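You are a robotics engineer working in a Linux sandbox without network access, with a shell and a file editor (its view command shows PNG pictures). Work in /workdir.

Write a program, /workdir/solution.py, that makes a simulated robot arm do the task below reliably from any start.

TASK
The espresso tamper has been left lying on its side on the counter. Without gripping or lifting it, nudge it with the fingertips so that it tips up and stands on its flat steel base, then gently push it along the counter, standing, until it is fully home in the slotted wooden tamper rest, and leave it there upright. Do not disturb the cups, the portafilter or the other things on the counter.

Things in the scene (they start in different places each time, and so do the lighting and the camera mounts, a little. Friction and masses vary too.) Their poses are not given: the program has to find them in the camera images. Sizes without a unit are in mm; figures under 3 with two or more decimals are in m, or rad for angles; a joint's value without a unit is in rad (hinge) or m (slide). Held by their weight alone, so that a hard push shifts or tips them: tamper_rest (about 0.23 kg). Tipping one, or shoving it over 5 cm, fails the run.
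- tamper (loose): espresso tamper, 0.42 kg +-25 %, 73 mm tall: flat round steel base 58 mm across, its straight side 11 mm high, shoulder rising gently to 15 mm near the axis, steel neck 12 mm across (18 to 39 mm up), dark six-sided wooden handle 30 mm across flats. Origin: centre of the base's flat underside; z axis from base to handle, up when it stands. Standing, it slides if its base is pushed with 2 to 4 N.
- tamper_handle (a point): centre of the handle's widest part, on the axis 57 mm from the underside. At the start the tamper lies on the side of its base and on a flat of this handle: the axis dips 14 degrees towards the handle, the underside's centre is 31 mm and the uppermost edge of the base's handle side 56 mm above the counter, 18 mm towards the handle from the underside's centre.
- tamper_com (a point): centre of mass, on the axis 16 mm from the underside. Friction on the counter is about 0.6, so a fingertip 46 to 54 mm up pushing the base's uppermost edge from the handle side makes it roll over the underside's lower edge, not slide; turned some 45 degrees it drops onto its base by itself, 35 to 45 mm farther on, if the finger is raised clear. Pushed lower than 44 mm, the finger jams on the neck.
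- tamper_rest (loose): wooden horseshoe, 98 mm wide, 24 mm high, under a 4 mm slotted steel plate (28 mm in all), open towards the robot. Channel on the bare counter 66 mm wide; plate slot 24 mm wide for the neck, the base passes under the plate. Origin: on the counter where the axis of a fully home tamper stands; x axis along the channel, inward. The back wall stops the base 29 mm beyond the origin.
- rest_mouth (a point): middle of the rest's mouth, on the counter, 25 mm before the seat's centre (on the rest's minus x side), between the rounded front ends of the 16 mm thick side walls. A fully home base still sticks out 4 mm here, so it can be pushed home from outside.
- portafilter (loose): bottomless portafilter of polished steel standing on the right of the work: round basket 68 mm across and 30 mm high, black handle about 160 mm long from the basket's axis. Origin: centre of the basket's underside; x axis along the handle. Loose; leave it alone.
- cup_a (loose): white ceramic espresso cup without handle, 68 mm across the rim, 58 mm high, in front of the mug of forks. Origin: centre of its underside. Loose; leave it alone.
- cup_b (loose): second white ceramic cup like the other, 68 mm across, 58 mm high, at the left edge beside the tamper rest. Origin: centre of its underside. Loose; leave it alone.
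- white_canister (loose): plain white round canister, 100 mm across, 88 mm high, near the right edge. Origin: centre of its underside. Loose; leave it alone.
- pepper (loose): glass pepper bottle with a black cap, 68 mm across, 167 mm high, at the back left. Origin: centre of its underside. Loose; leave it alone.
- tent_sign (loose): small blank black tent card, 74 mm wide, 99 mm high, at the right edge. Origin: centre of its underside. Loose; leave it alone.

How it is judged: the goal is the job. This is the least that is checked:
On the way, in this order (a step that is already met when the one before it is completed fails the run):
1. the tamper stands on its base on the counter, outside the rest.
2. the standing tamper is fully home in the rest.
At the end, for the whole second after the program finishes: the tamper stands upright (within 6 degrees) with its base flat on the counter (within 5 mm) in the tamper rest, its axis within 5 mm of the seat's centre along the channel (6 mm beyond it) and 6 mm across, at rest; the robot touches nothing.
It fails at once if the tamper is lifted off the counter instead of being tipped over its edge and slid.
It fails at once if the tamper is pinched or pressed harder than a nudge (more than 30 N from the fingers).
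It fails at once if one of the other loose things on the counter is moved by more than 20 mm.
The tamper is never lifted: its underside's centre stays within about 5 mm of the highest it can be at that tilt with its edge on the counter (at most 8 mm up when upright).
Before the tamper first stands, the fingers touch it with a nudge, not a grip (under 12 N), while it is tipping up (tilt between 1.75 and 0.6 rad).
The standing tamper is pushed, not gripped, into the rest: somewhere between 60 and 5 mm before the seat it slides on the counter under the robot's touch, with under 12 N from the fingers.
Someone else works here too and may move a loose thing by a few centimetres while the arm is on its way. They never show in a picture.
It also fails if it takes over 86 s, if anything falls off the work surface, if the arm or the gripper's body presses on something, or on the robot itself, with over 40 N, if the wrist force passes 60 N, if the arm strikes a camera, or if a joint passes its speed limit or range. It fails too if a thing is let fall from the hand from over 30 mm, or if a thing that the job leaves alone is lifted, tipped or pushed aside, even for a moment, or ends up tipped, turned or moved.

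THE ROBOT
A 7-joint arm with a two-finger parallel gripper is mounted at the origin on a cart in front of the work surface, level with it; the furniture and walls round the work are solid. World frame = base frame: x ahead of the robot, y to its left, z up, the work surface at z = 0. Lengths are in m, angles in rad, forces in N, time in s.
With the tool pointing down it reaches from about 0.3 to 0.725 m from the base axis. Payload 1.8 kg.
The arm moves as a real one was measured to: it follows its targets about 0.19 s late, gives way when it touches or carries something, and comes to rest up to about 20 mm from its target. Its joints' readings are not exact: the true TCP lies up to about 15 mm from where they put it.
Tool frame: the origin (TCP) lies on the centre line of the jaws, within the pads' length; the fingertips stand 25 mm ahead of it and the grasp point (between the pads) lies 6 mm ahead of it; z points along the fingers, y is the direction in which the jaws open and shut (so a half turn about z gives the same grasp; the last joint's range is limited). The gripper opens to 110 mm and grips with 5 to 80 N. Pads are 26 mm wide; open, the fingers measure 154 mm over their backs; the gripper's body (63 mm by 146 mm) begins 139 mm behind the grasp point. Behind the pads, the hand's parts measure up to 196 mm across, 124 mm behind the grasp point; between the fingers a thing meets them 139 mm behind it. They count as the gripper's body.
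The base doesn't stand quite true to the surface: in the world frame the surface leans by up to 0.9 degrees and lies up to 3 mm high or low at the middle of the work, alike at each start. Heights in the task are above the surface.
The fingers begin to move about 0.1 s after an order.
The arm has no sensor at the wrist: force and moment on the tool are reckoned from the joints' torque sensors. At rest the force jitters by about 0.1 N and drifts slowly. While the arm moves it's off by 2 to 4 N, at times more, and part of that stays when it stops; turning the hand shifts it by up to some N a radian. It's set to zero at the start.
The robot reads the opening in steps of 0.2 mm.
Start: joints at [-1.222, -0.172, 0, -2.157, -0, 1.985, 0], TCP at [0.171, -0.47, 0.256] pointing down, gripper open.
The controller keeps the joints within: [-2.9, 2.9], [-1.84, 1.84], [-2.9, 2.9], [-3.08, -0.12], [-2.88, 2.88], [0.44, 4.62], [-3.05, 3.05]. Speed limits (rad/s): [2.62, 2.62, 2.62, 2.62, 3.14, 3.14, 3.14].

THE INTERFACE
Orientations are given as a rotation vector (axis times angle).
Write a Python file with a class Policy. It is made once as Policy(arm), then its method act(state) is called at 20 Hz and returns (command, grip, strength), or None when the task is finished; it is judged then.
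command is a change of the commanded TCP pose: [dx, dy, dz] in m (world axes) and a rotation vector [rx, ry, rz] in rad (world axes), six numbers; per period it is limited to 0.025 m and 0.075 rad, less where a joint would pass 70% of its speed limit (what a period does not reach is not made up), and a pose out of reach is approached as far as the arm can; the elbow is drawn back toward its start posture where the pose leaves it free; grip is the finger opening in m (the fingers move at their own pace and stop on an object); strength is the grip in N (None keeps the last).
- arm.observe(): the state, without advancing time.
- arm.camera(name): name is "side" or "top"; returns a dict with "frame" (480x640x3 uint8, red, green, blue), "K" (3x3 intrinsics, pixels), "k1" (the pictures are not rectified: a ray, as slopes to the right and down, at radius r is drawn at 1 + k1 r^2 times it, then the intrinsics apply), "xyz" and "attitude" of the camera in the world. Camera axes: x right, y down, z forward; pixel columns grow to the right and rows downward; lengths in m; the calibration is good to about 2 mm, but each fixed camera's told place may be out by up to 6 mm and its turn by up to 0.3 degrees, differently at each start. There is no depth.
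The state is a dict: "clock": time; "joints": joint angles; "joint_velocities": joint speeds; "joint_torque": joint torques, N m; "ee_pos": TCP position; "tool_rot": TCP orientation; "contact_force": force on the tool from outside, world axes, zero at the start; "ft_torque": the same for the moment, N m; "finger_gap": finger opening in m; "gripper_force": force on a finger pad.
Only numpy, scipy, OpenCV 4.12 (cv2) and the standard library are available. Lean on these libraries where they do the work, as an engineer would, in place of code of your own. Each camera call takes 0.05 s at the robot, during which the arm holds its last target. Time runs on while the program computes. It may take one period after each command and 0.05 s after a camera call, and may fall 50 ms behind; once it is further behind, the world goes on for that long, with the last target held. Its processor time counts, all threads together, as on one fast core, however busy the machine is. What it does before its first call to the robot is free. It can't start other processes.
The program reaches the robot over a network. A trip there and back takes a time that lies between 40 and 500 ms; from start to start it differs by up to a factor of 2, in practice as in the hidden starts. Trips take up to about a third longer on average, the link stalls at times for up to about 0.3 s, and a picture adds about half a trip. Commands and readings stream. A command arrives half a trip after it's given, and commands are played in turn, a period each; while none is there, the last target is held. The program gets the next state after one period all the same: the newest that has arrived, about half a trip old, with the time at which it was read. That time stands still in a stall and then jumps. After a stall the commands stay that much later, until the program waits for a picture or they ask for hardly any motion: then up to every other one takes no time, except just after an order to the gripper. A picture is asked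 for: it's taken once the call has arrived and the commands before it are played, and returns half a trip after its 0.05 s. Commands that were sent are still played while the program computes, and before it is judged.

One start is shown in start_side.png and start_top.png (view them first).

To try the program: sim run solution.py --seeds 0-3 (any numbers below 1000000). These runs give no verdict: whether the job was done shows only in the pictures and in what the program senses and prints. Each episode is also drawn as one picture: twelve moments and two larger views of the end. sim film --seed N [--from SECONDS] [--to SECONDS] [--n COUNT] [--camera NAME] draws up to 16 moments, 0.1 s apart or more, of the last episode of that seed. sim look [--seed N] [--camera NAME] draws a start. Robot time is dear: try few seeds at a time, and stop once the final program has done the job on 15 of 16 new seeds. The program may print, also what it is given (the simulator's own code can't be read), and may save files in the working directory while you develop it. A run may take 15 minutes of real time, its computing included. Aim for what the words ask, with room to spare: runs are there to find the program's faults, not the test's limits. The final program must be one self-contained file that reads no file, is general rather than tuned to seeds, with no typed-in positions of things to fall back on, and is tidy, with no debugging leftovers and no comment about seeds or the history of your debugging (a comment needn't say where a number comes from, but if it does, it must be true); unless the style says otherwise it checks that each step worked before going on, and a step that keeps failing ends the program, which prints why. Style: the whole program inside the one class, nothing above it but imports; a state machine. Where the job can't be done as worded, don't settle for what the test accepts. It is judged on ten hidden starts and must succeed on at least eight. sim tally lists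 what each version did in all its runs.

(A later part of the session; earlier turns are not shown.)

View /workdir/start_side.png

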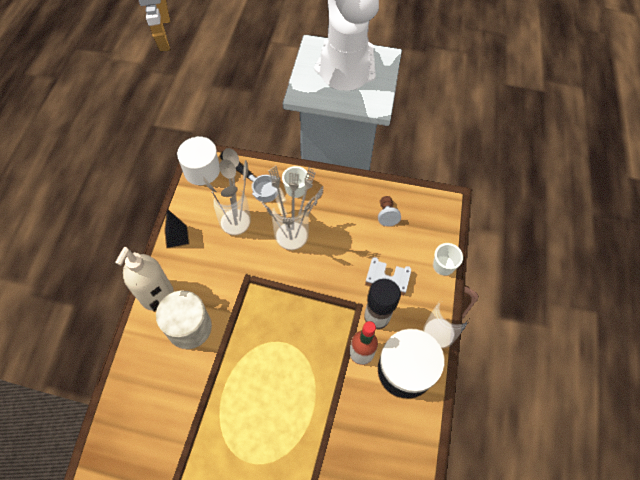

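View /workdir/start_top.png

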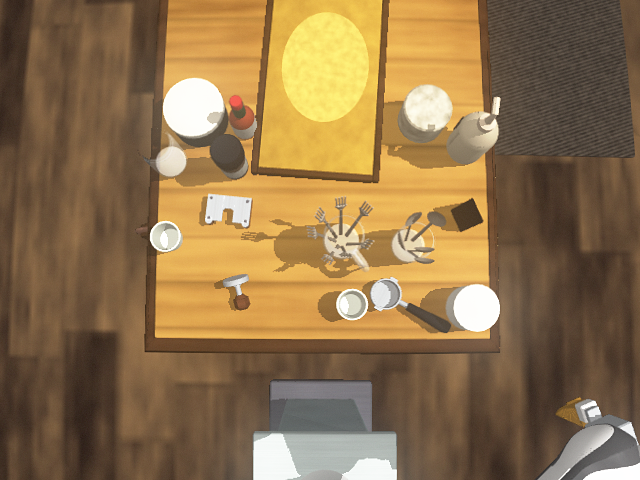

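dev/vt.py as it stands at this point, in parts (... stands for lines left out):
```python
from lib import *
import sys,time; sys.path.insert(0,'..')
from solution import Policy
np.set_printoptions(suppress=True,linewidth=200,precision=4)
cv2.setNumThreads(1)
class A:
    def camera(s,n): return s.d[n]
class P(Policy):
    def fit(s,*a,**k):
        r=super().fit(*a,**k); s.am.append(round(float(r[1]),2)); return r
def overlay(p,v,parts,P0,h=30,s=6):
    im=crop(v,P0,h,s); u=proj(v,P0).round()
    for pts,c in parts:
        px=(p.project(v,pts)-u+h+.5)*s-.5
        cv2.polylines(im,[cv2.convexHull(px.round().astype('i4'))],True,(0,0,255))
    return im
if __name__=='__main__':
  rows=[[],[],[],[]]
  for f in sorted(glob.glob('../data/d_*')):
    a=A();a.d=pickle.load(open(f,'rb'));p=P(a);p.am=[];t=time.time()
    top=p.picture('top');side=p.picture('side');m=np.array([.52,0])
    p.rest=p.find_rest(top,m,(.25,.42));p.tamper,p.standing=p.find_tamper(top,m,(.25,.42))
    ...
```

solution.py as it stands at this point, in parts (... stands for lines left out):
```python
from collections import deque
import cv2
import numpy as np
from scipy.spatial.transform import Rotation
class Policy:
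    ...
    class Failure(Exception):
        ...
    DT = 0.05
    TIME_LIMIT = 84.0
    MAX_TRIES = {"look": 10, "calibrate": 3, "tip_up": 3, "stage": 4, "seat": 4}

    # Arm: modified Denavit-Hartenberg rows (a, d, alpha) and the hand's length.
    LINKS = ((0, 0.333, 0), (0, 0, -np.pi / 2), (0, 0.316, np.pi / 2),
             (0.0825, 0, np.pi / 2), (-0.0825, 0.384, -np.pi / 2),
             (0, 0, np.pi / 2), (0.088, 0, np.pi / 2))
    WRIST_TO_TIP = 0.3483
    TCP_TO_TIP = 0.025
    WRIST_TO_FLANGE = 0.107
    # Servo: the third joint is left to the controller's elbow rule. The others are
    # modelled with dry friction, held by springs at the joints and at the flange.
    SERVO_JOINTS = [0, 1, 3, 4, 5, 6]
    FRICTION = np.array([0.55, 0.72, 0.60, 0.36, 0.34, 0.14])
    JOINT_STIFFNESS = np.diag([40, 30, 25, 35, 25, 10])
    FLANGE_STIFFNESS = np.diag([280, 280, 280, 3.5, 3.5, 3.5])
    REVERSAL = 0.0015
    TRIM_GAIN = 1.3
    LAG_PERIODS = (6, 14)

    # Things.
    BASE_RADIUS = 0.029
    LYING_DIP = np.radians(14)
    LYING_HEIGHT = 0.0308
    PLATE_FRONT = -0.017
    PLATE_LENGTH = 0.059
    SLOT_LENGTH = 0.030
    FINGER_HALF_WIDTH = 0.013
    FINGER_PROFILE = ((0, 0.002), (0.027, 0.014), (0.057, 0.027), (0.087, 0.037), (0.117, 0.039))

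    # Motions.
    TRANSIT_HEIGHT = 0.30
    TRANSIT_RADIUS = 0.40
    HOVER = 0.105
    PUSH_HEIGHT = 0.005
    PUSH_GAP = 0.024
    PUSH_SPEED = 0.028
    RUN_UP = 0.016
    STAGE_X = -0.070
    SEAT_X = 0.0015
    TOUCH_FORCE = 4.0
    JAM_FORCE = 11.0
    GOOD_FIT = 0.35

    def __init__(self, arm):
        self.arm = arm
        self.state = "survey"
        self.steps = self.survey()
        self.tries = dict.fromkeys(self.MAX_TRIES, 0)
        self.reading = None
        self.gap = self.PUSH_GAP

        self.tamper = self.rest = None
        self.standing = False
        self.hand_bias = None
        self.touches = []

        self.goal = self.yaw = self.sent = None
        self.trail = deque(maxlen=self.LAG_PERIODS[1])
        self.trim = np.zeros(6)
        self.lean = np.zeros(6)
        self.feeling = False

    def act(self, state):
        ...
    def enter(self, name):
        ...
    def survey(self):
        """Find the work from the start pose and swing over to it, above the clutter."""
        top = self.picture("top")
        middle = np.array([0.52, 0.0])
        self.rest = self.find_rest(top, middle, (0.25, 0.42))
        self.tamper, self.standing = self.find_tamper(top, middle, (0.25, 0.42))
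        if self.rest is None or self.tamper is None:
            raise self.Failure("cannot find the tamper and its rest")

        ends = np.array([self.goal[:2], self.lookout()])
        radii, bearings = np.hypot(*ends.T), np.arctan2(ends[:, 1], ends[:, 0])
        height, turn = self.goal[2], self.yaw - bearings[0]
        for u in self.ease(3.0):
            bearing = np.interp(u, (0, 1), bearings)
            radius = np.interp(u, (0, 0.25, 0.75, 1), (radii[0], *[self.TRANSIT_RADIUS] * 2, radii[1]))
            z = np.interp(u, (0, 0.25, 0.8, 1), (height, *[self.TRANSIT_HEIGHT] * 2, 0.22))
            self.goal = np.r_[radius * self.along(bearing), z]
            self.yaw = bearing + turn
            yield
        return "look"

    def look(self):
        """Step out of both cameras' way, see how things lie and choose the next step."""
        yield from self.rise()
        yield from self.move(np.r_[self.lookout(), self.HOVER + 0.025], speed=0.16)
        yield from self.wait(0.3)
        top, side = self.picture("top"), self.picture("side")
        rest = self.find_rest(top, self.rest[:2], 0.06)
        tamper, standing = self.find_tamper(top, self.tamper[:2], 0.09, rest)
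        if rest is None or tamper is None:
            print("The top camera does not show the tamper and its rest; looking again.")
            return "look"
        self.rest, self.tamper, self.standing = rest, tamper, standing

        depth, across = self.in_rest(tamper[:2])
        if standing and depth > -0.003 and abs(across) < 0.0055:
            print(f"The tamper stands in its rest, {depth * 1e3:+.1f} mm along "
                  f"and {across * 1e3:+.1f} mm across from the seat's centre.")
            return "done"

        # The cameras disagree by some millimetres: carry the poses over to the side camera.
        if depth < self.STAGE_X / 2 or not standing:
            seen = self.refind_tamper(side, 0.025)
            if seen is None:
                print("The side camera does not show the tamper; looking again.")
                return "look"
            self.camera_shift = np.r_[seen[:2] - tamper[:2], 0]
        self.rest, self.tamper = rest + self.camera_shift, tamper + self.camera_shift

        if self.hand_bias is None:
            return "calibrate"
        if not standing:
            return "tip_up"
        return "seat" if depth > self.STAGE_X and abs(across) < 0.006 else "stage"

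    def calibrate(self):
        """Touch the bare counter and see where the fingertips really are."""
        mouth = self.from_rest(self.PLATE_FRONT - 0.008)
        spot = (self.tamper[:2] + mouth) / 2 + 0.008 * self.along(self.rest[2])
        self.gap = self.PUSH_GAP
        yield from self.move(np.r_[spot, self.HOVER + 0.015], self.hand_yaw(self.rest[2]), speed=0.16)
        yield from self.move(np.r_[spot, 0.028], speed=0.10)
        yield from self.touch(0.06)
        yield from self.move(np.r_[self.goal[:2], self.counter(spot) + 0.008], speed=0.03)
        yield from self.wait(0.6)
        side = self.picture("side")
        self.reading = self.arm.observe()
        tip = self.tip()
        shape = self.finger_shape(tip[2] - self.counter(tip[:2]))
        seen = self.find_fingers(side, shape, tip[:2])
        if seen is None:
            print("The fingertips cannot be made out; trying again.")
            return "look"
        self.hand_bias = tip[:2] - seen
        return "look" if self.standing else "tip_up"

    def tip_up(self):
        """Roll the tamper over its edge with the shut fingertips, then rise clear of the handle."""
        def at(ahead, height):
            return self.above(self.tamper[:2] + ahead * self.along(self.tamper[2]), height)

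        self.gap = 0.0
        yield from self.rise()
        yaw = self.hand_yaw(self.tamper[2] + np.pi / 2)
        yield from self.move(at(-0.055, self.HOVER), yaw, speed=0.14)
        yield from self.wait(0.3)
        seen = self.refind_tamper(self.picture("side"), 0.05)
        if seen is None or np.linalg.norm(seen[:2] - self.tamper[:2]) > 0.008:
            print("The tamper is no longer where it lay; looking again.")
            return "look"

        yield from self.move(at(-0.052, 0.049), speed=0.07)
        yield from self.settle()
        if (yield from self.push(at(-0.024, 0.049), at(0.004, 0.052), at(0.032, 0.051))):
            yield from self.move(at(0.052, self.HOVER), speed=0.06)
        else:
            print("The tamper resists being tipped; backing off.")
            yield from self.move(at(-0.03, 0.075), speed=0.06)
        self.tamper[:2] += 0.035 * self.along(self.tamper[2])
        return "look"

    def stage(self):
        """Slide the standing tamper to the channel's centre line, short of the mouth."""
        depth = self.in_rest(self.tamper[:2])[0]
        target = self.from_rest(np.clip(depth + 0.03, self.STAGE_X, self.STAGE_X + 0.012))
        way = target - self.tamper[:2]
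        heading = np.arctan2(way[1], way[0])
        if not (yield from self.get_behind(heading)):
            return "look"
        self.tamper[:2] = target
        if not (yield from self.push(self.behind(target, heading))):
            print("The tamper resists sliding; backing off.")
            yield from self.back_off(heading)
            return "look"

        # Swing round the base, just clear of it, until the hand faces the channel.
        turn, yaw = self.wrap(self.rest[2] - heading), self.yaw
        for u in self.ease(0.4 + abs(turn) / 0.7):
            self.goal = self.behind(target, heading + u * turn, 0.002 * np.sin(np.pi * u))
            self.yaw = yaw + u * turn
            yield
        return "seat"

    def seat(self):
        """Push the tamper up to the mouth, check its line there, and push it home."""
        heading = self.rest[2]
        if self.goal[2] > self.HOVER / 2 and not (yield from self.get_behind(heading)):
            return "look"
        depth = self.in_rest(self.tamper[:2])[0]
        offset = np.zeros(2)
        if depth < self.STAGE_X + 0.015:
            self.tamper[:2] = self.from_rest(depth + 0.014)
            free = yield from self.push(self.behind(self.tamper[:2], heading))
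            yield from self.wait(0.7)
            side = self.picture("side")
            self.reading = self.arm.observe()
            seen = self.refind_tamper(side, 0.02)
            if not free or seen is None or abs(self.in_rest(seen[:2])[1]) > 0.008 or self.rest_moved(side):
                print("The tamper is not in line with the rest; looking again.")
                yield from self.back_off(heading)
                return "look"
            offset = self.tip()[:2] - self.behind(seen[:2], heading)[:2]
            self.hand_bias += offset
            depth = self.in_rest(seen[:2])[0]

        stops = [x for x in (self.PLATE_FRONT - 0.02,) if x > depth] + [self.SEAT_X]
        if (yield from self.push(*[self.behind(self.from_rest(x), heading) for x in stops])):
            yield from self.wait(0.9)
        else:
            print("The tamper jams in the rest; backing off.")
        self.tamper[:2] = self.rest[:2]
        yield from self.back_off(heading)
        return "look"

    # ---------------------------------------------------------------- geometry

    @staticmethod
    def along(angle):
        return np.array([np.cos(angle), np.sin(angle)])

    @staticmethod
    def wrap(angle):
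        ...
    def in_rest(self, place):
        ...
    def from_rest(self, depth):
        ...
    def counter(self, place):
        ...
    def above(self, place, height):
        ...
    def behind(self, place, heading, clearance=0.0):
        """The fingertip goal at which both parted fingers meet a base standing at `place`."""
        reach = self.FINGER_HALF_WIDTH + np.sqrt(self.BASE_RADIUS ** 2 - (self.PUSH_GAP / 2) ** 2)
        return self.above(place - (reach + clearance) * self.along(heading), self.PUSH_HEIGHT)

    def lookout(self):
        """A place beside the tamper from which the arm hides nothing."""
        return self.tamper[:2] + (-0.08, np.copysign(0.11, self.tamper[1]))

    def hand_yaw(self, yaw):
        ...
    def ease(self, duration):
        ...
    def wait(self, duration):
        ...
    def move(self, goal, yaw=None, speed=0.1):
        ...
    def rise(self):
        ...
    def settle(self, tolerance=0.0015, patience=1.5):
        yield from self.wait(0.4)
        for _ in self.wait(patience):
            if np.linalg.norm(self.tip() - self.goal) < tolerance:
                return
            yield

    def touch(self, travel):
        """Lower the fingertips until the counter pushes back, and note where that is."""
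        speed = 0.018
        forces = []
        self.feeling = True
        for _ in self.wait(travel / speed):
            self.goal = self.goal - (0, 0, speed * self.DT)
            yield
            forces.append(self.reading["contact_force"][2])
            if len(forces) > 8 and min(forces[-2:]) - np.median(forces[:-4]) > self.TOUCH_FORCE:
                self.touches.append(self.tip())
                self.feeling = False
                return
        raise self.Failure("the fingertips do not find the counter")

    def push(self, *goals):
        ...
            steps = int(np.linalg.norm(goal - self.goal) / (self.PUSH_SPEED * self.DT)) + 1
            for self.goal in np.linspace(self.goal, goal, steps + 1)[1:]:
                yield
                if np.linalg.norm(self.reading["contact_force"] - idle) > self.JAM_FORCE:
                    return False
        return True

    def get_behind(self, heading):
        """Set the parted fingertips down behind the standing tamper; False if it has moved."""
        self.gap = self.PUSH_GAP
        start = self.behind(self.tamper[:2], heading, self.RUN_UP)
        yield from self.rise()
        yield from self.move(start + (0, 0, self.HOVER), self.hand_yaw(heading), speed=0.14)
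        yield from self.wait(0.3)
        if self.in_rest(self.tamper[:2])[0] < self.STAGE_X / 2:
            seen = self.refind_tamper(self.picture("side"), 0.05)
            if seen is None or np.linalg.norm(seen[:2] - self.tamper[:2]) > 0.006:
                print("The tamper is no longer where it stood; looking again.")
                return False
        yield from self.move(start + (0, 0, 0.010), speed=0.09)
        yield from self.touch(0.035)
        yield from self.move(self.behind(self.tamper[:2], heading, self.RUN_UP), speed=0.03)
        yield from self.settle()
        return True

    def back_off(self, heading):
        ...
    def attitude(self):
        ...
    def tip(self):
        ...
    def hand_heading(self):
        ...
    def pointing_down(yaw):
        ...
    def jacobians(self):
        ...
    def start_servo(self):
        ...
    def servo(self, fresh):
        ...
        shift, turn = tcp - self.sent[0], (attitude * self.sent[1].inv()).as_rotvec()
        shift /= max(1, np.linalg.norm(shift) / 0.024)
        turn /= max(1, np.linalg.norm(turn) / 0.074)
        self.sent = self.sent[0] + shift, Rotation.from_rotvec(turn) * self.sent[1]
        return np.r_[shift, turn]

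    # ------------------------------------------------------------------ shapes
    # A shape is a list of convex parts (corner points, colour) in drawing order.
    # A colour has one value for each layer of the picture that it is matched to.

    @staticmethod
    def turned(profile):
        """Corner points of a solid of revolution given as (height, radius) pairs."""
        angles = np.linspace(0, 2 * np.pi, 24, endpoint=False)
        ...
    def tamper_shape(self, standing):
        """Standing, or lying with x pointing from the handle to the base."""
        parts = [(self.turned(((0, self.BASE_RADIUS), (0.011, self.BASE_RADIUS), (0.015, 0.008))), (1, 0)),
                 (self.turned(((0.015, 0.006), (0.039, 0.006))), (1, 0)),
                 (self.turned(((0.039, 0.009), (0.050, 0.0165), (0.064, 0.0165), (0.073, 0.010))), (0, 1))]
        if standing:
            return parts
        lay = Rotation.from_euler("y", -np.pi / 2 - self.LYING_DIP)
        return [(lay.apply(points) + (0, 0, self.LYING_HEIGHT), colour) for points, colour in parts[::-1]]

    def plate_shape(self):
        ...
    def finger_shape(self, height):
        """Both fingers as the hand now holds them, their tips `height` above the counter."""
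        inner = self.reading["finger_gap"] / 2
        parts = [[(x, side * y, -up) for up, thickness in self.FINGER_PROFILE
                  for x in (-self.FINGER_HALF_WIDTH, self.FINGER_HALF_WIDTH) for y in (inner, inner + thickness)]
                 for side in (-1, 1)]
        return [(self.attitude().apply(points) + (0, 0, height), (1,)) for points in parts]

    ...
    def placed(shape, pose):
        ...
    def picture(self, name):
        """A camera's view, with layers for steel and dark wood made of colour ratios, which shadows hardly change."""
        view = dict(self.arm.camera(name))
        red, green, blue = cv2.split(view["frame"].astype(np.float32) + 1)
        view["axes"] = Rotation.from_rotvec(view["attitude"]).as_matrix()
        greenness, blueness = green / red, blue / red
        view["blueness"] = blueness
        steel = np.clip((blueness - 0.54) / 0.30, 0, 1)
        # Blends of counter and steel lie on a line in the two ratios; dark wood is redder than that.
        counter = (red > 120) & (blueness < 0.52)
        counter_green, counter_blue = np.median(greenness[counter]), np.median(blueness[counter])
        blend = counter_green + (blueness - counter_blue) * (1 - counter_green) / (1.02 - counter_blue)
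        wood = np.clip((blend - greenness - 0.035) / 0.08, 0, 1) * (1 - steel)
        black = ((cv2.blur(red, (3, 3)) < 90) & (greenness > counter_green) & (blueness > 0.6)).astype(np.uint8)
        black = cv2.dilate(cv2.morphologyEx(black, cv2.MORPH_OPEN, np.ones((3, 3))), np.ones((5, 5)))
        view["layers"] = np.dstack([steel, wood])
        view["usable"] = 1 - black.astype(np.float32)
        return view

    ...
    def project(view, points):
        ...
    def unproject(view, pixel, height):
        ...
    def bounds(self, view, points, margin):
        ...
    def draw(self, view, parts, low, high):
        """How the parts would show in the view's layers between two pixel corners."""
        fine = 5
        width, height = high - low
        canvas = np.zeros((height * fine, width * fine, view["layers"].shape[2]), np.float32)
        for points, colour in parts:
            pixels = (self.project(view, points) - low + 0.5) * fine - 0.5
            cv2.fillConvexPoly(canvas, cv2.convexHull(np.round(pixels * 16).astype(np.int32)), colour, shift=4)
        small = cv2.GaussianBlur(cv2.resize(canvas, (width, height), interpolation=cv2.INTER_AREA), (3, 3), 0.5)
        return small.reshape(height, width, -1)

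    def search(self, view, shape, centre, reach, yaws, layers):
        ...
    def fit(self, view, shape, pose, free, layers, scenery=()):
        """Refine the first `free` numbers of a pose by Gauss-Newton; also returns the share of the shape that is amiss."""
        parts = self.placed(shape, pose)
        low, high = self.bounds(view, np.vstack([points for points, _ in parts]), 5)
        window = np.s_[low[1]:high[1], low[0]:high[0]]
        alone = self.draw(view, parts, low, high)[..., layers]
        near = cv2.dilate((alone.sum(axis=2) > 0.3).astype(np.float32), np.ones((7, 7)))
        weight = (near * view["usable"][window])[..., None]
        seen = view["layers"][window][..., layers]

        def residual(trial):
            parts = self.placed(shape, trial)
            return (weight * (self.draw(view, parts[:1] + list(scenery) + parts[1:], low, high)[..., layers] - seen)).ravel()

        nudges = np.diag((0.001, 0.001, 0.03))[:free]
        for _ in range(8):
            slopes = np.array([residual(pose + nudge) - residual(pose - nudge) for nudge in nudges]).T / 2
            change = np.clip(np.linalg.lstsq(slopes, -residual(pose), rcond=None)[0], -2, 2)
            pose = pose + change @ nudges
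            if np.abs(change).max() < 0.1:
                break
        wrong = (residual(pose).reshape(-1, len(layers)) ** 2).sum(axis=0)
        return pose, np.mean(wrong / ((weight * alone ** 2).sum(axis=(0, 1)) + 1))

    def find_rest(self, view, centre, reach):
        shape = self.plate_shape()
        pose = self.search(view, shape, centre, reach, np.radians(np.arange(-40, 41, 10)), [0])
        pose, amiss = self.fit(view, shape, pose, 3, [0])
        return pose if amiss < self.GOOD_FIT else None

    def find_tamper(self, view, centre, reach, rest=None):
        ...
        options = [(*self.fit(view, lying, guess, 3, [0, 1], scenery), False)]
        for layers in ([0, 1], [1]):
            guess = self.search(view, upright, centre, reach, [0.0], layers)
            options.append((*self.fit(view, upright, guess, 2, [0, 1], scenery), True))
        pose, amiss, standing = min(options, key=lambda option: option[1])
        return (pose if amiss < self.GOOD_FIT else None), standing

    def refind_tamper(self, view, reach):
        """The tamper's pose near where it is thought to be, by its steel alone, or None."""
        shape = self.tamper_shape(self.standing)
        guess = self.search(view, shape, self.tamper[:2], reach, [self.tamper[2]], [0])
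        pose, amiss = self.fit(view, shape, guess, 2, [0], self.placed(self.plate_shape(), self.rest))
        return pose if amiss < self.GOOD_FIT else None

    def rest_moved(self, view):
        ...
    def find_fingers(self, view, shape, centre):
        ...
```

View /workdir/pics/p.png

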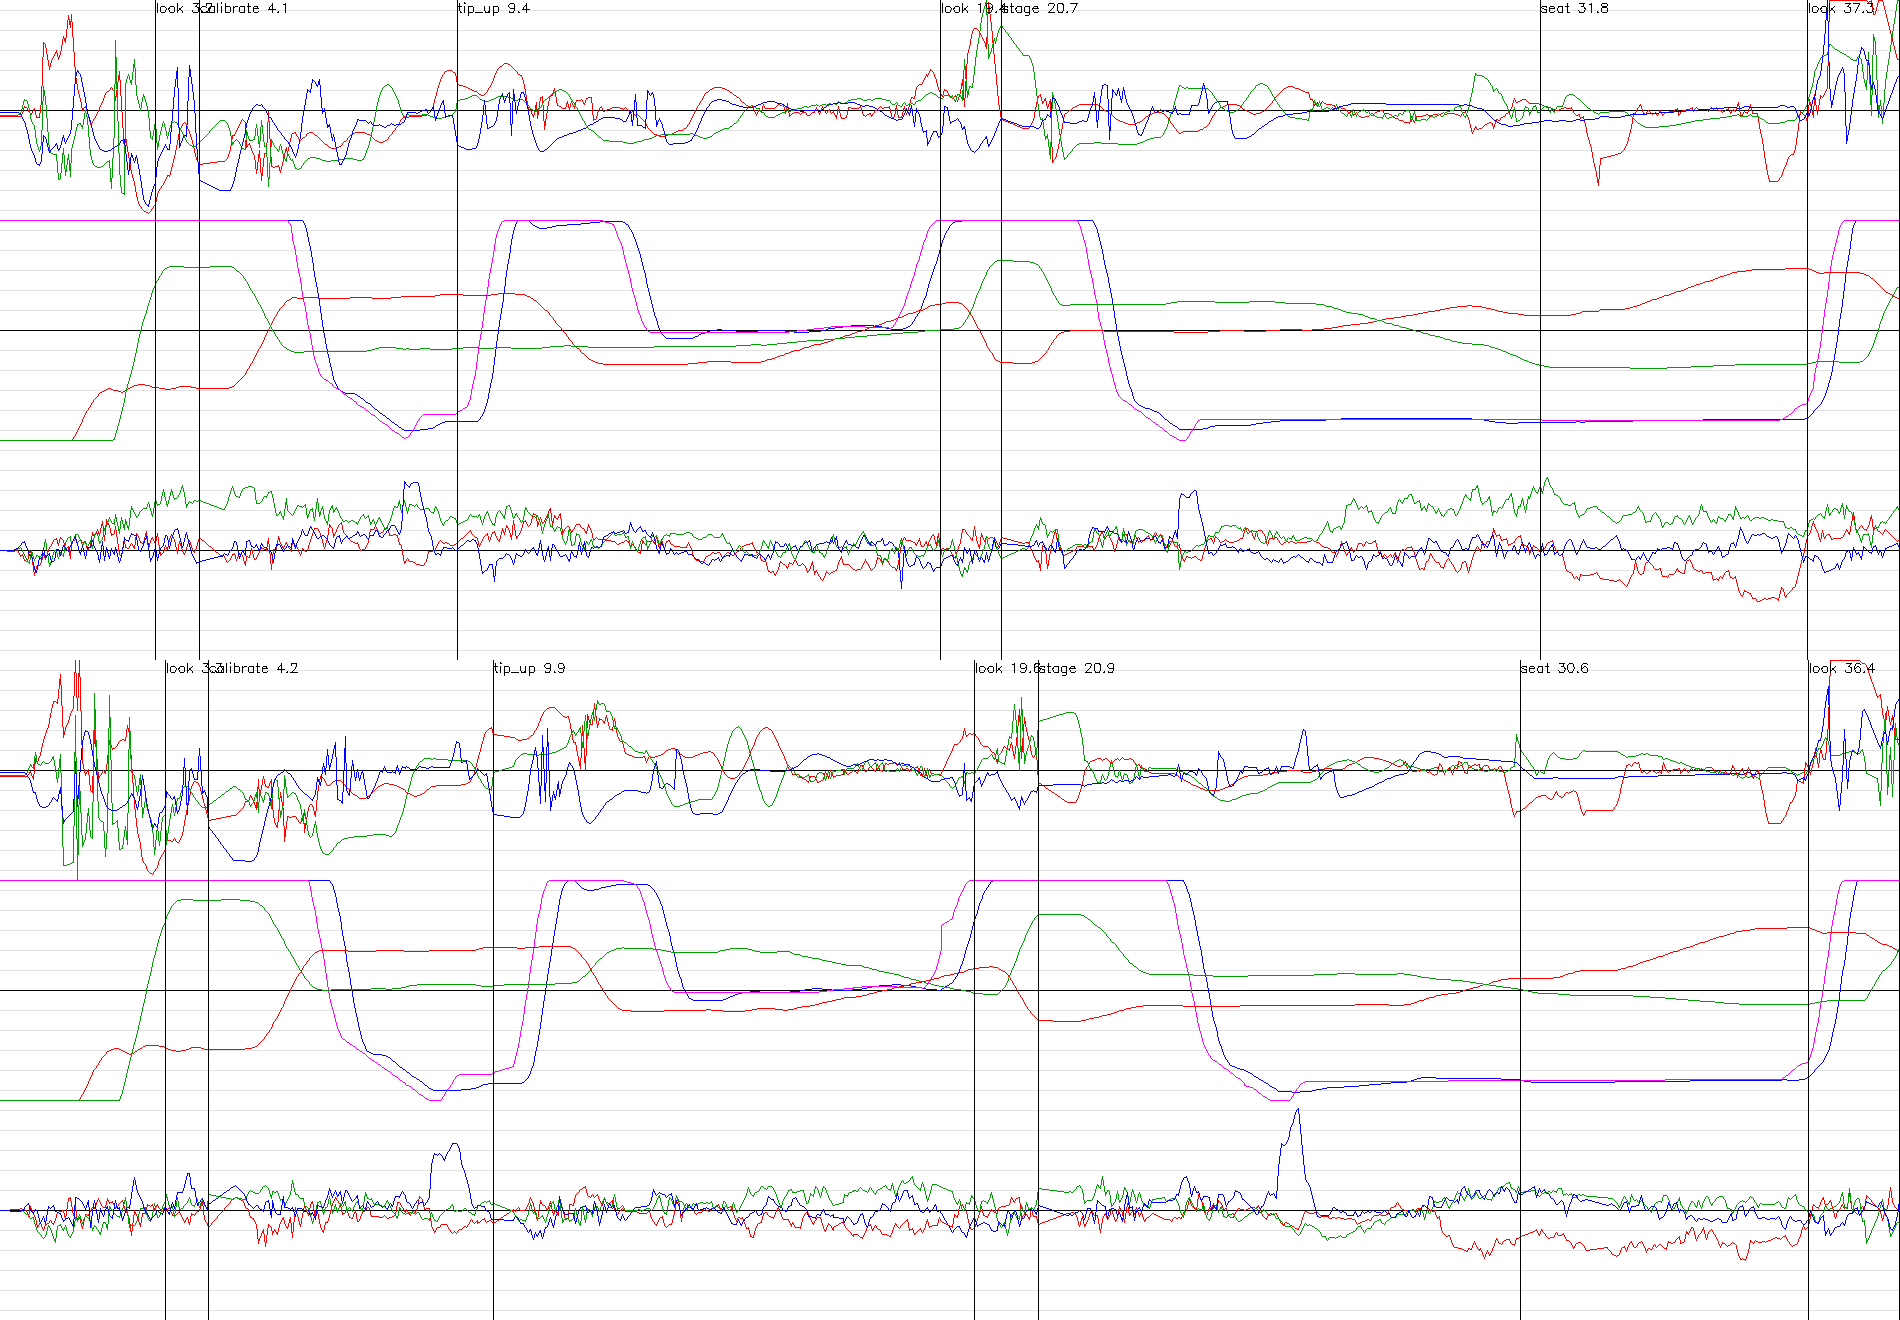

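```bash
cd /workdir/dev; cat > ch.py <<'E'
from vt import *
rows=[]
for key in sys.argv[1:]:
  L,Q,T=pickle.load(open('../data/r_%s.pkl'%key,'rb'));row=[]
  for q in Q:
    if q['state'] not in('calibrate','seat'):continue
    a=A();a.d={'x':q};p=P(a);p.am=[];v=p.picture('x');p.reading=q['st'];p.touches=T;tip=p.tip();h=tip[2]-p.counter(tip[:2])
    sh=p.finger_shape(h);s=p.find_fingers(v,sh,tip[:2]);parts=p.placed(sh,np.r_[s,0])
    print(key,q['state'],(tip[:2]-s)*1e3,round(h*1e3,1),q['st']['finger_gap'],p.am,end=' ')
    if q['state']=='seat':
        p.tamper=q['tamper'];p.rest=q['rest'];p.standing=True;t=p.refind_tamper(v,.02);w=t[:2]-s;y=p.hand_heading()
        print('tamper in hand',w@p.along(y)*1e3,w@p.along(y+np.pi/2)*1e3,'in rest',np.array(p.in_rest(t[:2]))*1e3,end='');parts+=p.placed(p.tamper_shape(1),t)
    print()
    g=np.clip((v['blueness']-.2)/.35*255,0,255).astype('u1')
    row.append(overlay(p,dict(v,frame=np.dstack([g]*3)),parts,np.r_[s,.03],30,7))
  rows.append(row[:2])
save('v',[[r[i] for r in rows] for i in (0,1)])
E
python3 ch.py 45443 45423 44035
```

View /workdir/pics/v.png

```text
45443 calibrate [ 8.9478 -8.9194] 2.1 0.024024 [0.28] 
45443 seat [ 8.9001 -8.35  ] 4.4 0.024024 [0.35] tamper in hand 35.796632180740026 -1.347774775423728 in rest [-66.2925  -4.5312]
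45423 calibrate [ 2.5633 -2.2548] 4.1 0.024024 [0.29] 
45423 seat [ 5.0391 -3.4508] 4.3 0.024024 [0.32] tamper in hand 35.39334881578841 -0.36962133141235465 in rest [-63.0242   1.4069]
44035 calibrate [-5.1489 -8.2629] 3.2 0.024024 [0.28] 
44035 seat [-2.6123 -9.084 ] 4.2 0.024024 [0.33] tamper in hand 36.598945466565695 -0.8498758205165816 in rest [-65.7867   0.3138]
```

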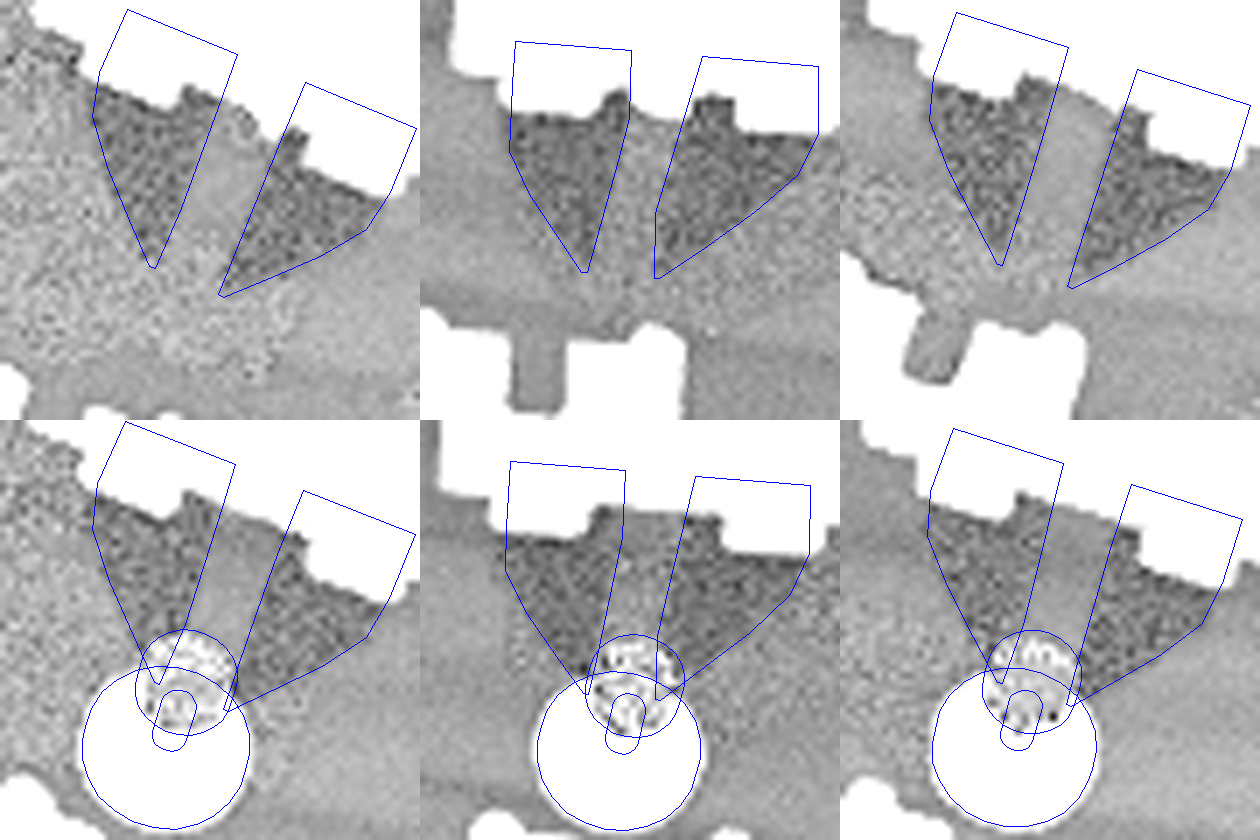

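```bash
cd /workdir; python3 - <<'E'
s=open('solution.py').read()
def rep(a,b):
    global s
    assert s.count(a)==1,a
    s=s.replace(a,b)
def cut(a,b,new):
    global s
    i=s.index(a);j=s.index(b,i);s=s[:i]+new+s[j:]
cut('    FINGER_HALF_WIDTH = ','\n    # Motions','''    # A finger's sections: height above its tip, thickness, half its width.
    FINGER_PROFILE = ((0, 0.002, 0.008), (0.027, 0.014, 0.010), (0.057, 0.027, 0.012),
                      (0.087, 0.037, 0.013), (0.117, 0.039, 0.013))
''')
rep("self.FINGER_HALF_WIDTH + np.sqrt","self.FINGER_PROFILE[0][2] + np.sqrt")
rep('''for up, thickness in self.FINGER_PROFILE
                  for x in (-self.FINGER_HALF_WIDTH, self.FINGER_HALF_WIDTH) for''','''for up, thickness, half_width in self.FINGER_PROFILE
                  for x in (-half_width, half_width) for''')
rep("[0.55, 0.72, 0.60, 0.36, 0.34, 0.14]","[0.38, 0.72, 0.60, 0.30, 0.34, 0.14]")
rep('''        self.hand_bias = None
''','''        self.camera_shift = np.zeros(3)
        self.hand_bias = None
''')
rep('''        rest = self.find_rest(top, self.rest[:2], 0.06)
        tamper, standing = self.find_tamper(top, self.tamper[:2], 0.09, rest)
        if rest is None or tamper is None:
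            print("The top camera does not show the tamper and its rest; looking again.")
            return "look"
''','''        found = self.find_things(top, self.rest[:2], self.tamper[:2], 0.09) or self.find_things_anywhere(top)
        if not found:
            print("The top camera does not show the tamper and its rest; stepping farther back.")
            self.berth += 0.2
            return "look"
        rest, tamper, standing = found
''')
rep('''                print("The side camera does not show the tamper; looking again.")
''','''                print("The side camera does not show the tamper; stepping farther back.")
                self.berth += 0.2
''')
rep("        self.touches = []\n","        self.touches = []\n        self.berth = 1.0\n")
rep("return self.tamper[:2] + (-0.08, np.copysign(0.11, self.tamper[1]))","return self.tamper[:2] + min(self.berth, 1.6) * np.array([-0.09, np.copysign(0.11, self.tamper[1])])")
cut('        top = self.picture("top")\n        middle','\n        ends =','''        for _ in range(3):
            found = self.find_things_anywhere(self.picture("top"))
            if found:
                break
        else:
            raise self.Failure("cannot find the tamper and its rest")
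        self.rest, self.tamper, self.standing = found
''')
cut('    def find_rest(','    def refind_tamper','''    def find_things(self, view, near_rest, near_tamper, reach):
        """The rest's pose, the tamper's pose and whether it stands, or None if either is not seen."""
        plate, lying, upright = self.plate_shape(), self.tamper_shape(False), self.tamper_shape(True)
        guess = self.search(view, plate, near_rest, reach, np.radians(np.arange(-40, 41, 10)), [0])
        rest, _ = self.fit(view, plate, guess, 3, [0])

        scenery = self.placed(plate, rest)
        guess = self.search(view, lying, near_tamper, reach, np.radians(np.arange(-180, 180, 15)), [0, 1])
        options = [(*self.fit(view, lying, guess, 3, [0, 1], scenery), False)]
        for layers in ([0, 1], [1]):
            guess = self.search(view, upright, near_tamper, reach, [0.0], layers)
            options.append((*self.fit(view, upright, guess, 2, [0, 1], scenery), True))
        tamper, tamper_amiss, standing = min(options, key=lambda option: option[1])

        rest, rest_amiss = self.fit(view, plate, rest, 3, [0], self.placed(upright if standing else lying, tamper))
        return (rest, tamper, standing) if max(rest_amiss, tamper_amiss) < self.GOOD_FIT else None

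    def find_things_anywhere(self, view):
        """The same, searching all of the counter that the arm reaches."""
        middle = np.array([np.mean(self.REACH), 0])
        return self.find_things(view, middle, middle, (np.ptp(self.REACH) / 2, 0.42))

''')
rep("    TCP_TO_TIP = 0.025\n","")
rep("    WRIST_TO_FLANGE = 0.107\n","    WRIST_TO_FLANGE = 0.107\n    TCP_TO_TIP = 0.025\n    REACH = (0.3, 0.725)\n")
rep('''            parts = self.placed(shape, trial)
            return (weight * (self.draw(view, parts[:1] + list(scenery) + parts[1:], low, high)[..., layers] - seen)).ravel()
''','''            drawn = self.draw(view, [*self.placed(shape, trial), *scenery], low, high)
            return (weight * (drawn[..., layers] - seen)).ravel()
''')
rep("        for points, colour in parts:\n            pixels","        for points, colour in sorted(parts, key=lambda part: part[0][:, 2].max()):\n            pixels")
rep("(corner points, colour) in drawing order.","(corner points, colour), drawn from the lowest up.")
rep("in parts[::-1]]","in parts]")
cut('    def touch(','    def get_behind','''    def touch(self, expected, tolerance):
        """Lower the fingertips until they are stopped; False unless that is at the expected height."""
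        forces, heights, clock = [], [], None
        self.feeling = True
        while self.goal[2] > expected - tolerance - 0.015:
            self.goal = self.goal - (0, 0, self.TOUCH_SPEED * self.DT)
            yield
            if self.reading["clock"] == clock:
                continue
            clock = self.reading["clock"]
            forces.append(self.reading["contact_force"][2])
            heights.append(self.tip()[2])
            if (len(forces) > 8 and abs(heights[-1] - heights[-3]) < 0.0006
                    and min(forces[-2:]) - np.percentile(forces, 30) > self.TOUCH_FORCE):
                break
        else:
            raise self.Failure("the fingertips do not find the counter")
        self.feeling = False
        if abs(heights[-1] - expected) > tolerance:
            print("The fingertips came down on something other than the counter; looking again.")
            return False
        self.touches.append(self.tip())
        return True

    def push(self, goals, force_limit):
        """Follow straight lines at pushing speed; False if the way is blocked."""
        idle = self.reading["contact_force"].copy()
        for goal in goals:
            steps = int(np.linalg.norm(goal - self.goal) / (self.PUSH_SPEED * self.DT)) + 1
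            for waypoint in np.linspace(self.goal, goal, steps + 1)[1:]:
                self.goal = waypoint
                yield
                if np.linalg.norm(self.reading["contact_force"] - idle) > force_limit:
                    return False
        return True

    def slide(self, places, heading):
        """Push the standing tamper through the places and wait for it to get there; False if it jams."""
        self.tamper[:2] = places[-1]
        if not (yield from self.push([self.behind(place, heading) for place in places], self.SLIDE_FORCE)):
            print("The tamper resists sliding; backing off.")
            yield from self.back_off(heading)
            return False
        yield from self.settle()
        return True

''')
rep('''        yield from self.touch(0.06)
        yield from self.move(np.r_[self.goal[:2], self.counter(spot) + 0.008], speed=0.03)
        yield from self.wait(0.6)
''','''        self.touches.clear()
        if not (yield from self.touch(0.0, 0.022)):
            return "look"
        yield from self.move(np.r_[spot, self.counter(spot) + 0.008], speed=0.03)
        yield from self.wait(0.8)
''')
rep("np.r_[spot, 0.028], speed=0.10","np.r_[spot, 0.032], speed=0.09")
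rep('''        yield from self.move(start + (0, 0, 0.010), speed=0.09)
        yield from self.touch(0.035)
''','''        yield from self.move(start + (0, 0, 0.014), speed=0.08)
        if not (yield from self.touch(self.counter(start[:2]), 0.007)):
            return False
''')
rep("    JAM_FORCE = 11.0\n","    TIP_FORCE = 7.0\n    SLIDE_FORCE = 10.0\n")
rep("    RUN_UP =","    TOUCH_SPEED = 0.018\n    RUN_UP =")
rep("if (yield from self.push(at(-0.024, 0.049), at(0.004, 0.052), at(0.032, 0.051))):","if (yield from self.push([at(-0.024, 0.049), at(0.004, 0.052), at(0.032, 0.051)], self.TIP_FORCE)):")
cut('        depth = self.in_rest(self.tamper[:2])[0]\n        target','        way =','''        depth, across = self.in_rest(self.tamper[:2])
        target = self.from_rest(max(depth + 0.005 + 0.15 * abs(across), self.STAGE_X))
''')
cut('        if not (yield from self.get_behind(heading)):\n            return "look"\n        self.tamper','\n        # Swing','''        if not ((yield from self.get_behind(heading)) and (yield from self.slide([target], heading))):
            return "look"
''')
cut('        if self.goal[2] > self.HOVER / 2 and','    # ---------------------------------------------------------------- geometry','''        hovering = self.goal[2] > self.HOVER / 2
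        if hovering and not (yield from self.get_behind(heading)):
            return "look"

        depth = self.in_rest(self.tamper[:2])[0]
        if depth < self.MOUTH_X - 0.014:
            if not (yield from self.slide([self.from_rest(depth + 0.012)], heading)):
                return "look"
            side = self.picture("side")
            seen = self.refind_tamper(side, 0.02)
            if seen is None or abs(self.in_rest(seen[:2])[1]) > 0.007 or self.rest_moved(side):
                print("The tamper is not in line with the rest; looking again.")
                yield from self.back_off(heading)
                return "look"
            # The base lies against both fingers, so it shows where they are.
            self.hand_bias += self.tip()[:2] - self.behind(seen[:2], heading)[:2]

        depths = [x for x in (self.MOUTH_X, self.SEAT_X) if x > depth]
        if (yield from self.slide([self.from_rest(x) for x in depths or [self.SEAT_X]], heading)):
            yield from self.back_off(heading)
        return "look"

''')
rep("    SEAT_X =","    MOUTH_X = -0.035\n    SEAT_X =")
s=s.replace("self.STAGE_X / 2","self.MOUTH_X")
rep('''        side = self.picture("side")
        self.reading = self.arm.observe()
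''','''        side = self.picture("side")
''')
rep('''        view = dict(self.arm.camera(name))
''','''        view = dict(self.arm.camera(name))
        self.reading = self.arm.observe()
''')
open('solution.py','w').write(s)
E
cd dev; sed -i 's/    def camera(s,n): return s.d\[n\]/    def camera(s,n): return s.d[n]\n    def observe(s): return None/' vt.py
sed -i 's/p.rest=p.find_rest(top,m,(.25,.42));p.tamper,p.standing=p.find_tamper(top,m,(.25,.42))/p.rest,p.tamper,p.standing=p.find_things_anywhere(top)/; s/p.reading=Q\[k\]\[.st.\];p.am=\[\];v=p.picture(.side.);/p.am=[];v=p.picture("side");p.reading=Q[k]["st"];/' vt.py
python3 vt.py; python3 ch.py 45443 45423 44035
cat > fin.py <<'E'
from vt import *
for key in sys.argv[1:]:
  L,Q,T=pickle.load(open('../data/r_%s.pkl'%key,'rb'))
  tops=[q for q in Q if q['name']=='top'];o=[]
  for q in tops[-2:]:
    a=A();a.d={'x':q};p=P(a);p.am=[];p.rest,p.tamper,st=p.find_things_anywhere(p.picture('x'));o.append(p.rest)
  print(key,st,np.array(p.in_rest(p.tamper[:2]))*1e3,'rest moved',(o[1]-o[0])*1e3,p.am)
E
python3 fin.py 45443 45423 44035
```

View /workdir/pics/v.png

```text
[0.6233 0.1774 0.1071] [0.4874 0.2175 0.2468] False [ 5.0981 -8.0806] [ 5.5072 -8.4312] [ 0.0859 -0.1407 -0.0078] [0.01, 0.06, 0.49, 0.53, 0.01, 0.04, 0.01, 0.1] 0.13
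[ 0.6327  0.1956 -0.2025] [ 0.4848  0.2626 -0.799 ] False [4.5016 2.6193] [3.4158 2.8082] [0.3584 0.1397 0.0185] [0.02, 0.13, 0.57, 0.52, 0.02, 0.06, 0.02, 0.13] 0.12
[ 0.643   0.1917 -0.2449] [0.4949 0.2809 0.4096] False [-7.4893  2.496 ] [-7.2772  3.055 ] [ 0.1707 -0.1958 -0.0067] [0.02, 0.07, 2.19, 0.56, 0.02, 0.06, 0.02, 0.15] 0.1
[0.6477 0.2323 0.1603] [ 0.4903  0.2026 -0.2818] False [3.3448 4.8463] [3.1387 4.029 ] [ 0.0953  0.087  -0.0026] [0.02, 0.07, 0.63, 0.5, 0.02, 0.03, 0.02, 0.07] 0.09
[ 0.6432  0.2336 -0.1094] [ 0.4524  0.2219 -0.8301] False [-1.5007  0.0394] [-1.4582  0.2634] [0.0256 0.1073 0.0175] [0.02, 0.15, 0.88, 0.54, 0.02, 0.06, 0.02, 0.17] 0.1
[0.63   0.2218 0.0378] [0.4588 0.2831 0.3157] False [ 2.8039 -4.6655] [ 3.9513 -3.6287] [ 0.0898 -0.1808 -0.0036] [0.01, 0.08, 0.55, 0.54, 0.01, 0.05, 0.01, 0.11] 0.12
[ 0.639   0.2215 -0.169 ] [ 0.4732  0.2063 -0.722 ] False [-2.7558  1.0093] [-2.8919  0.6308] [ 0.1335 -0.0076 -0.0085] [0.02, 0.08, 0.7, 0.53, 0.02, 0.06, 0.11, 0.13] 0.12
[ 0.6243  0.2448 -0.1134] [0.4974 0.2002 0.4181] False [5.48   8.0701] [4.6108 7.4777] [ 0.2003 -0.191  -0.0144] [0.01, 0.12, 1.05, 0.6, 0.01, 0.06, 0.01, 0.14] 0.12
[ 0.0089 -0.008 ] [0.3]
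[ 0.0089 -0.0069] [0.28]
[ 0.009  -0.0077] [0.33]
45443 calibrate [ 8.6074 -8.1163] 2.1 0.024024 [0.26] 
45443 seat [ 8.9001 -8.1526] 4.4 0.024024 [0.33] tamper in hand 35.750040729118055 -1.1559696261022507 in rest [-66.2925  -4.5312]
45423 calibrate [ 2.5633 -2.3687] 4.1 0.024024 [0.28] 
45423 seat [ 5.0391 -3.1541] 4.3 0.024024 [0.3] tamper in hand 35.42445011427486 -0.07456601449234714 in rest [-63.0242   1.4069]
44035 calibrate [-0.5516 -8.2152] 3.2 0.024024 [0.27] 
44035 seat [-2.91   -8.8425] 4.2 0.024024 [0.32] tamper in hand 36.25771774459721 -0.6752143573738977 in rest [-65.7867   0.3138]
45443 True [-1.1718  1.3964] rest moved [-0.0046 -0.0048 -5.1546] [0.13, 0.28, 0.12, 0.13, 0.03]
45423 True [1.3453 1.2798] rest moved [ 6.0142  0.3792 10.717 ] [0.13, 0.35, 0.12, 0.12, 0.03]
44035 True [0.7183 1.3863] rest moved [ 7.1285 -1.8296  1.5791] [0.14, 0.23, 0.11, 0.11, 0.03]
```

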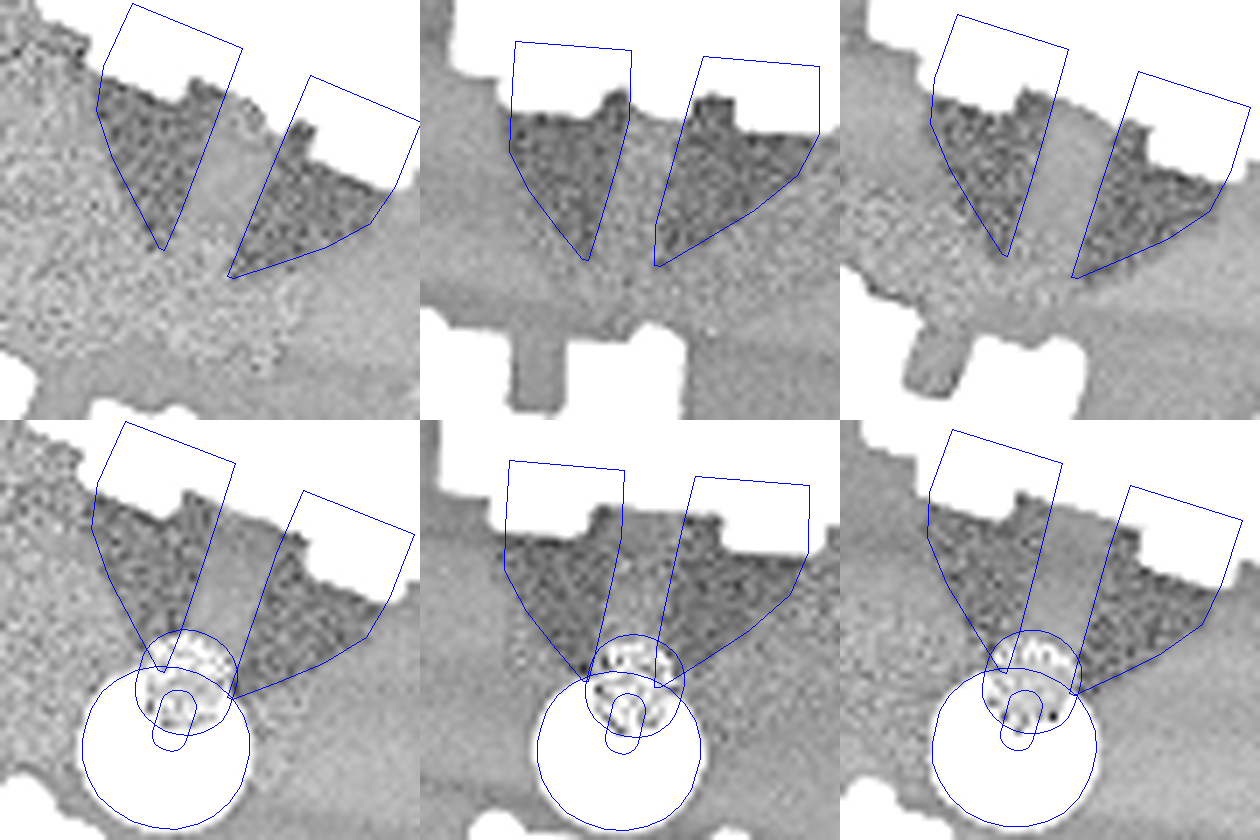

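```bash
cd /workdir; python3 - <<'E'
s=open('solution.py').read()
s=s.replace('''((0, 0.002, 0.008), (0.027, 0.014, 0.010), (0.057, 0.027, 0.012),
                      (0.087, 0.037, 0.013), (0.117, 0.039, 0.013))''','((0, 0.002, 0.008), (0.027, 0.014, 0.010), (0.057, 0.027, 0.012), (0.087, 0.037, 0.013))')
s=s.replace("for _ in range(8):\n            slopes","for _ in range(16):\n            slopes")
open('solution.py','w').write(s)
E
cd dev;python3 ch.py 45443 45423 44035; cat > b.py <<'E'
from vt import *
row=[]
for key in sys.argv[1:]:
  L,Q,T=pickle.load(open('../data/r_%s.pkl'%key,'rb'))
  i=[k for k,q in enumerate(Q) if q['name']=='top'][2]
  a=A();a.d={'top':Q[i],'side':Q[i+1]};p=P(a);p.am=[];top,side=p.picture('top'),p.picture('side')
  p.rest,p.tamper,p.standing=p.find_things_anywhere(top);sh=p.tamper_shape(1);s=p.refind_tamper(side,.025)
  r=p.fit(side,p.plate_shape(),p.rest+s-p.tamper,2,[0])[0]
  print('link rest',(r-p.rest)*1e3,'tamper',(s-p.tamper)*1e3)
  for v,x in((top,p.tamper),(side,s)):
    print([((p.fit(v,sh,x,2,l)[0]-x)[:2]*1e3) for l in([0],[1])],p.am[-2:])
    row.append(overlay(p,v,p.placed(sh,x),np.r_[x[:2],.03],24,12))
save('p',[row[::2],row[1::2]])
E
python3 b.py 45443 45423 44035
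```

View /workdir/pics/p.png

```text
45443 calibrate [14.7719 -9.0153] 2.1 0.024024 [0.31] 
45443 seat [ 20.843  -10.3938] 4.4 0.024024 [0.33] tamper in hand 47.88458016835658 -0.5147707727964004 in rest [-66.2925  -4.5312]
45423 calibrate [12.0919 -3.3251] 4.1 0.024024 [0.33] 
45423 seat [15.0249 -3.5965] 4.3 0.024024 [0.32] tamper in hand 45.30882814750602 -1.561291714702676 in rest [-63.0242   1.4069]
44035 calibrate [ 0.3636 -8.4433] 3.2 0.024024 [0.31] 
44035 seat [  5.8005 -10.2168] 4.2 0.024024 [0.36] tamper in hand 45.064189339692106 -0.21907537475905267 in rest [-65.7867   0.3138]
link rest [-7.2669  3.0343  0.    ] tamper [-9.8901  2.8933  0.    ]
[array([0.0522, 0.1483]), array([-0.3442, -0.4925])] [0.08, 0.13]
[array([ 0.025 , -0.0177]), array([ 0.2259, -0.5012])] [0.03, 0.14]
link rest [ 5.5404 -8.4008  0.    ] tamper [ 3.4701 -8.2172  0.    ]
[array([0.0793, 0.107 ]), array([-0.3724, -0.5739])] [0.09, 0.13]
[array([ 0.0508, -0.0575]), array([ 0.4929, -0.2382])] [0.03, 0.11]
link rest [3.5285 2.8408 0.    ] tamper [2.6129 2.6432 0.    ]
[array([0.0855, 0.2134]), array([-0.3386, -0.8889])] [0.09, 0.12]
[array([-0.0162,  0.0168]), array([ 0.2474, -0.5361])] [0.04, 0.13]
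```

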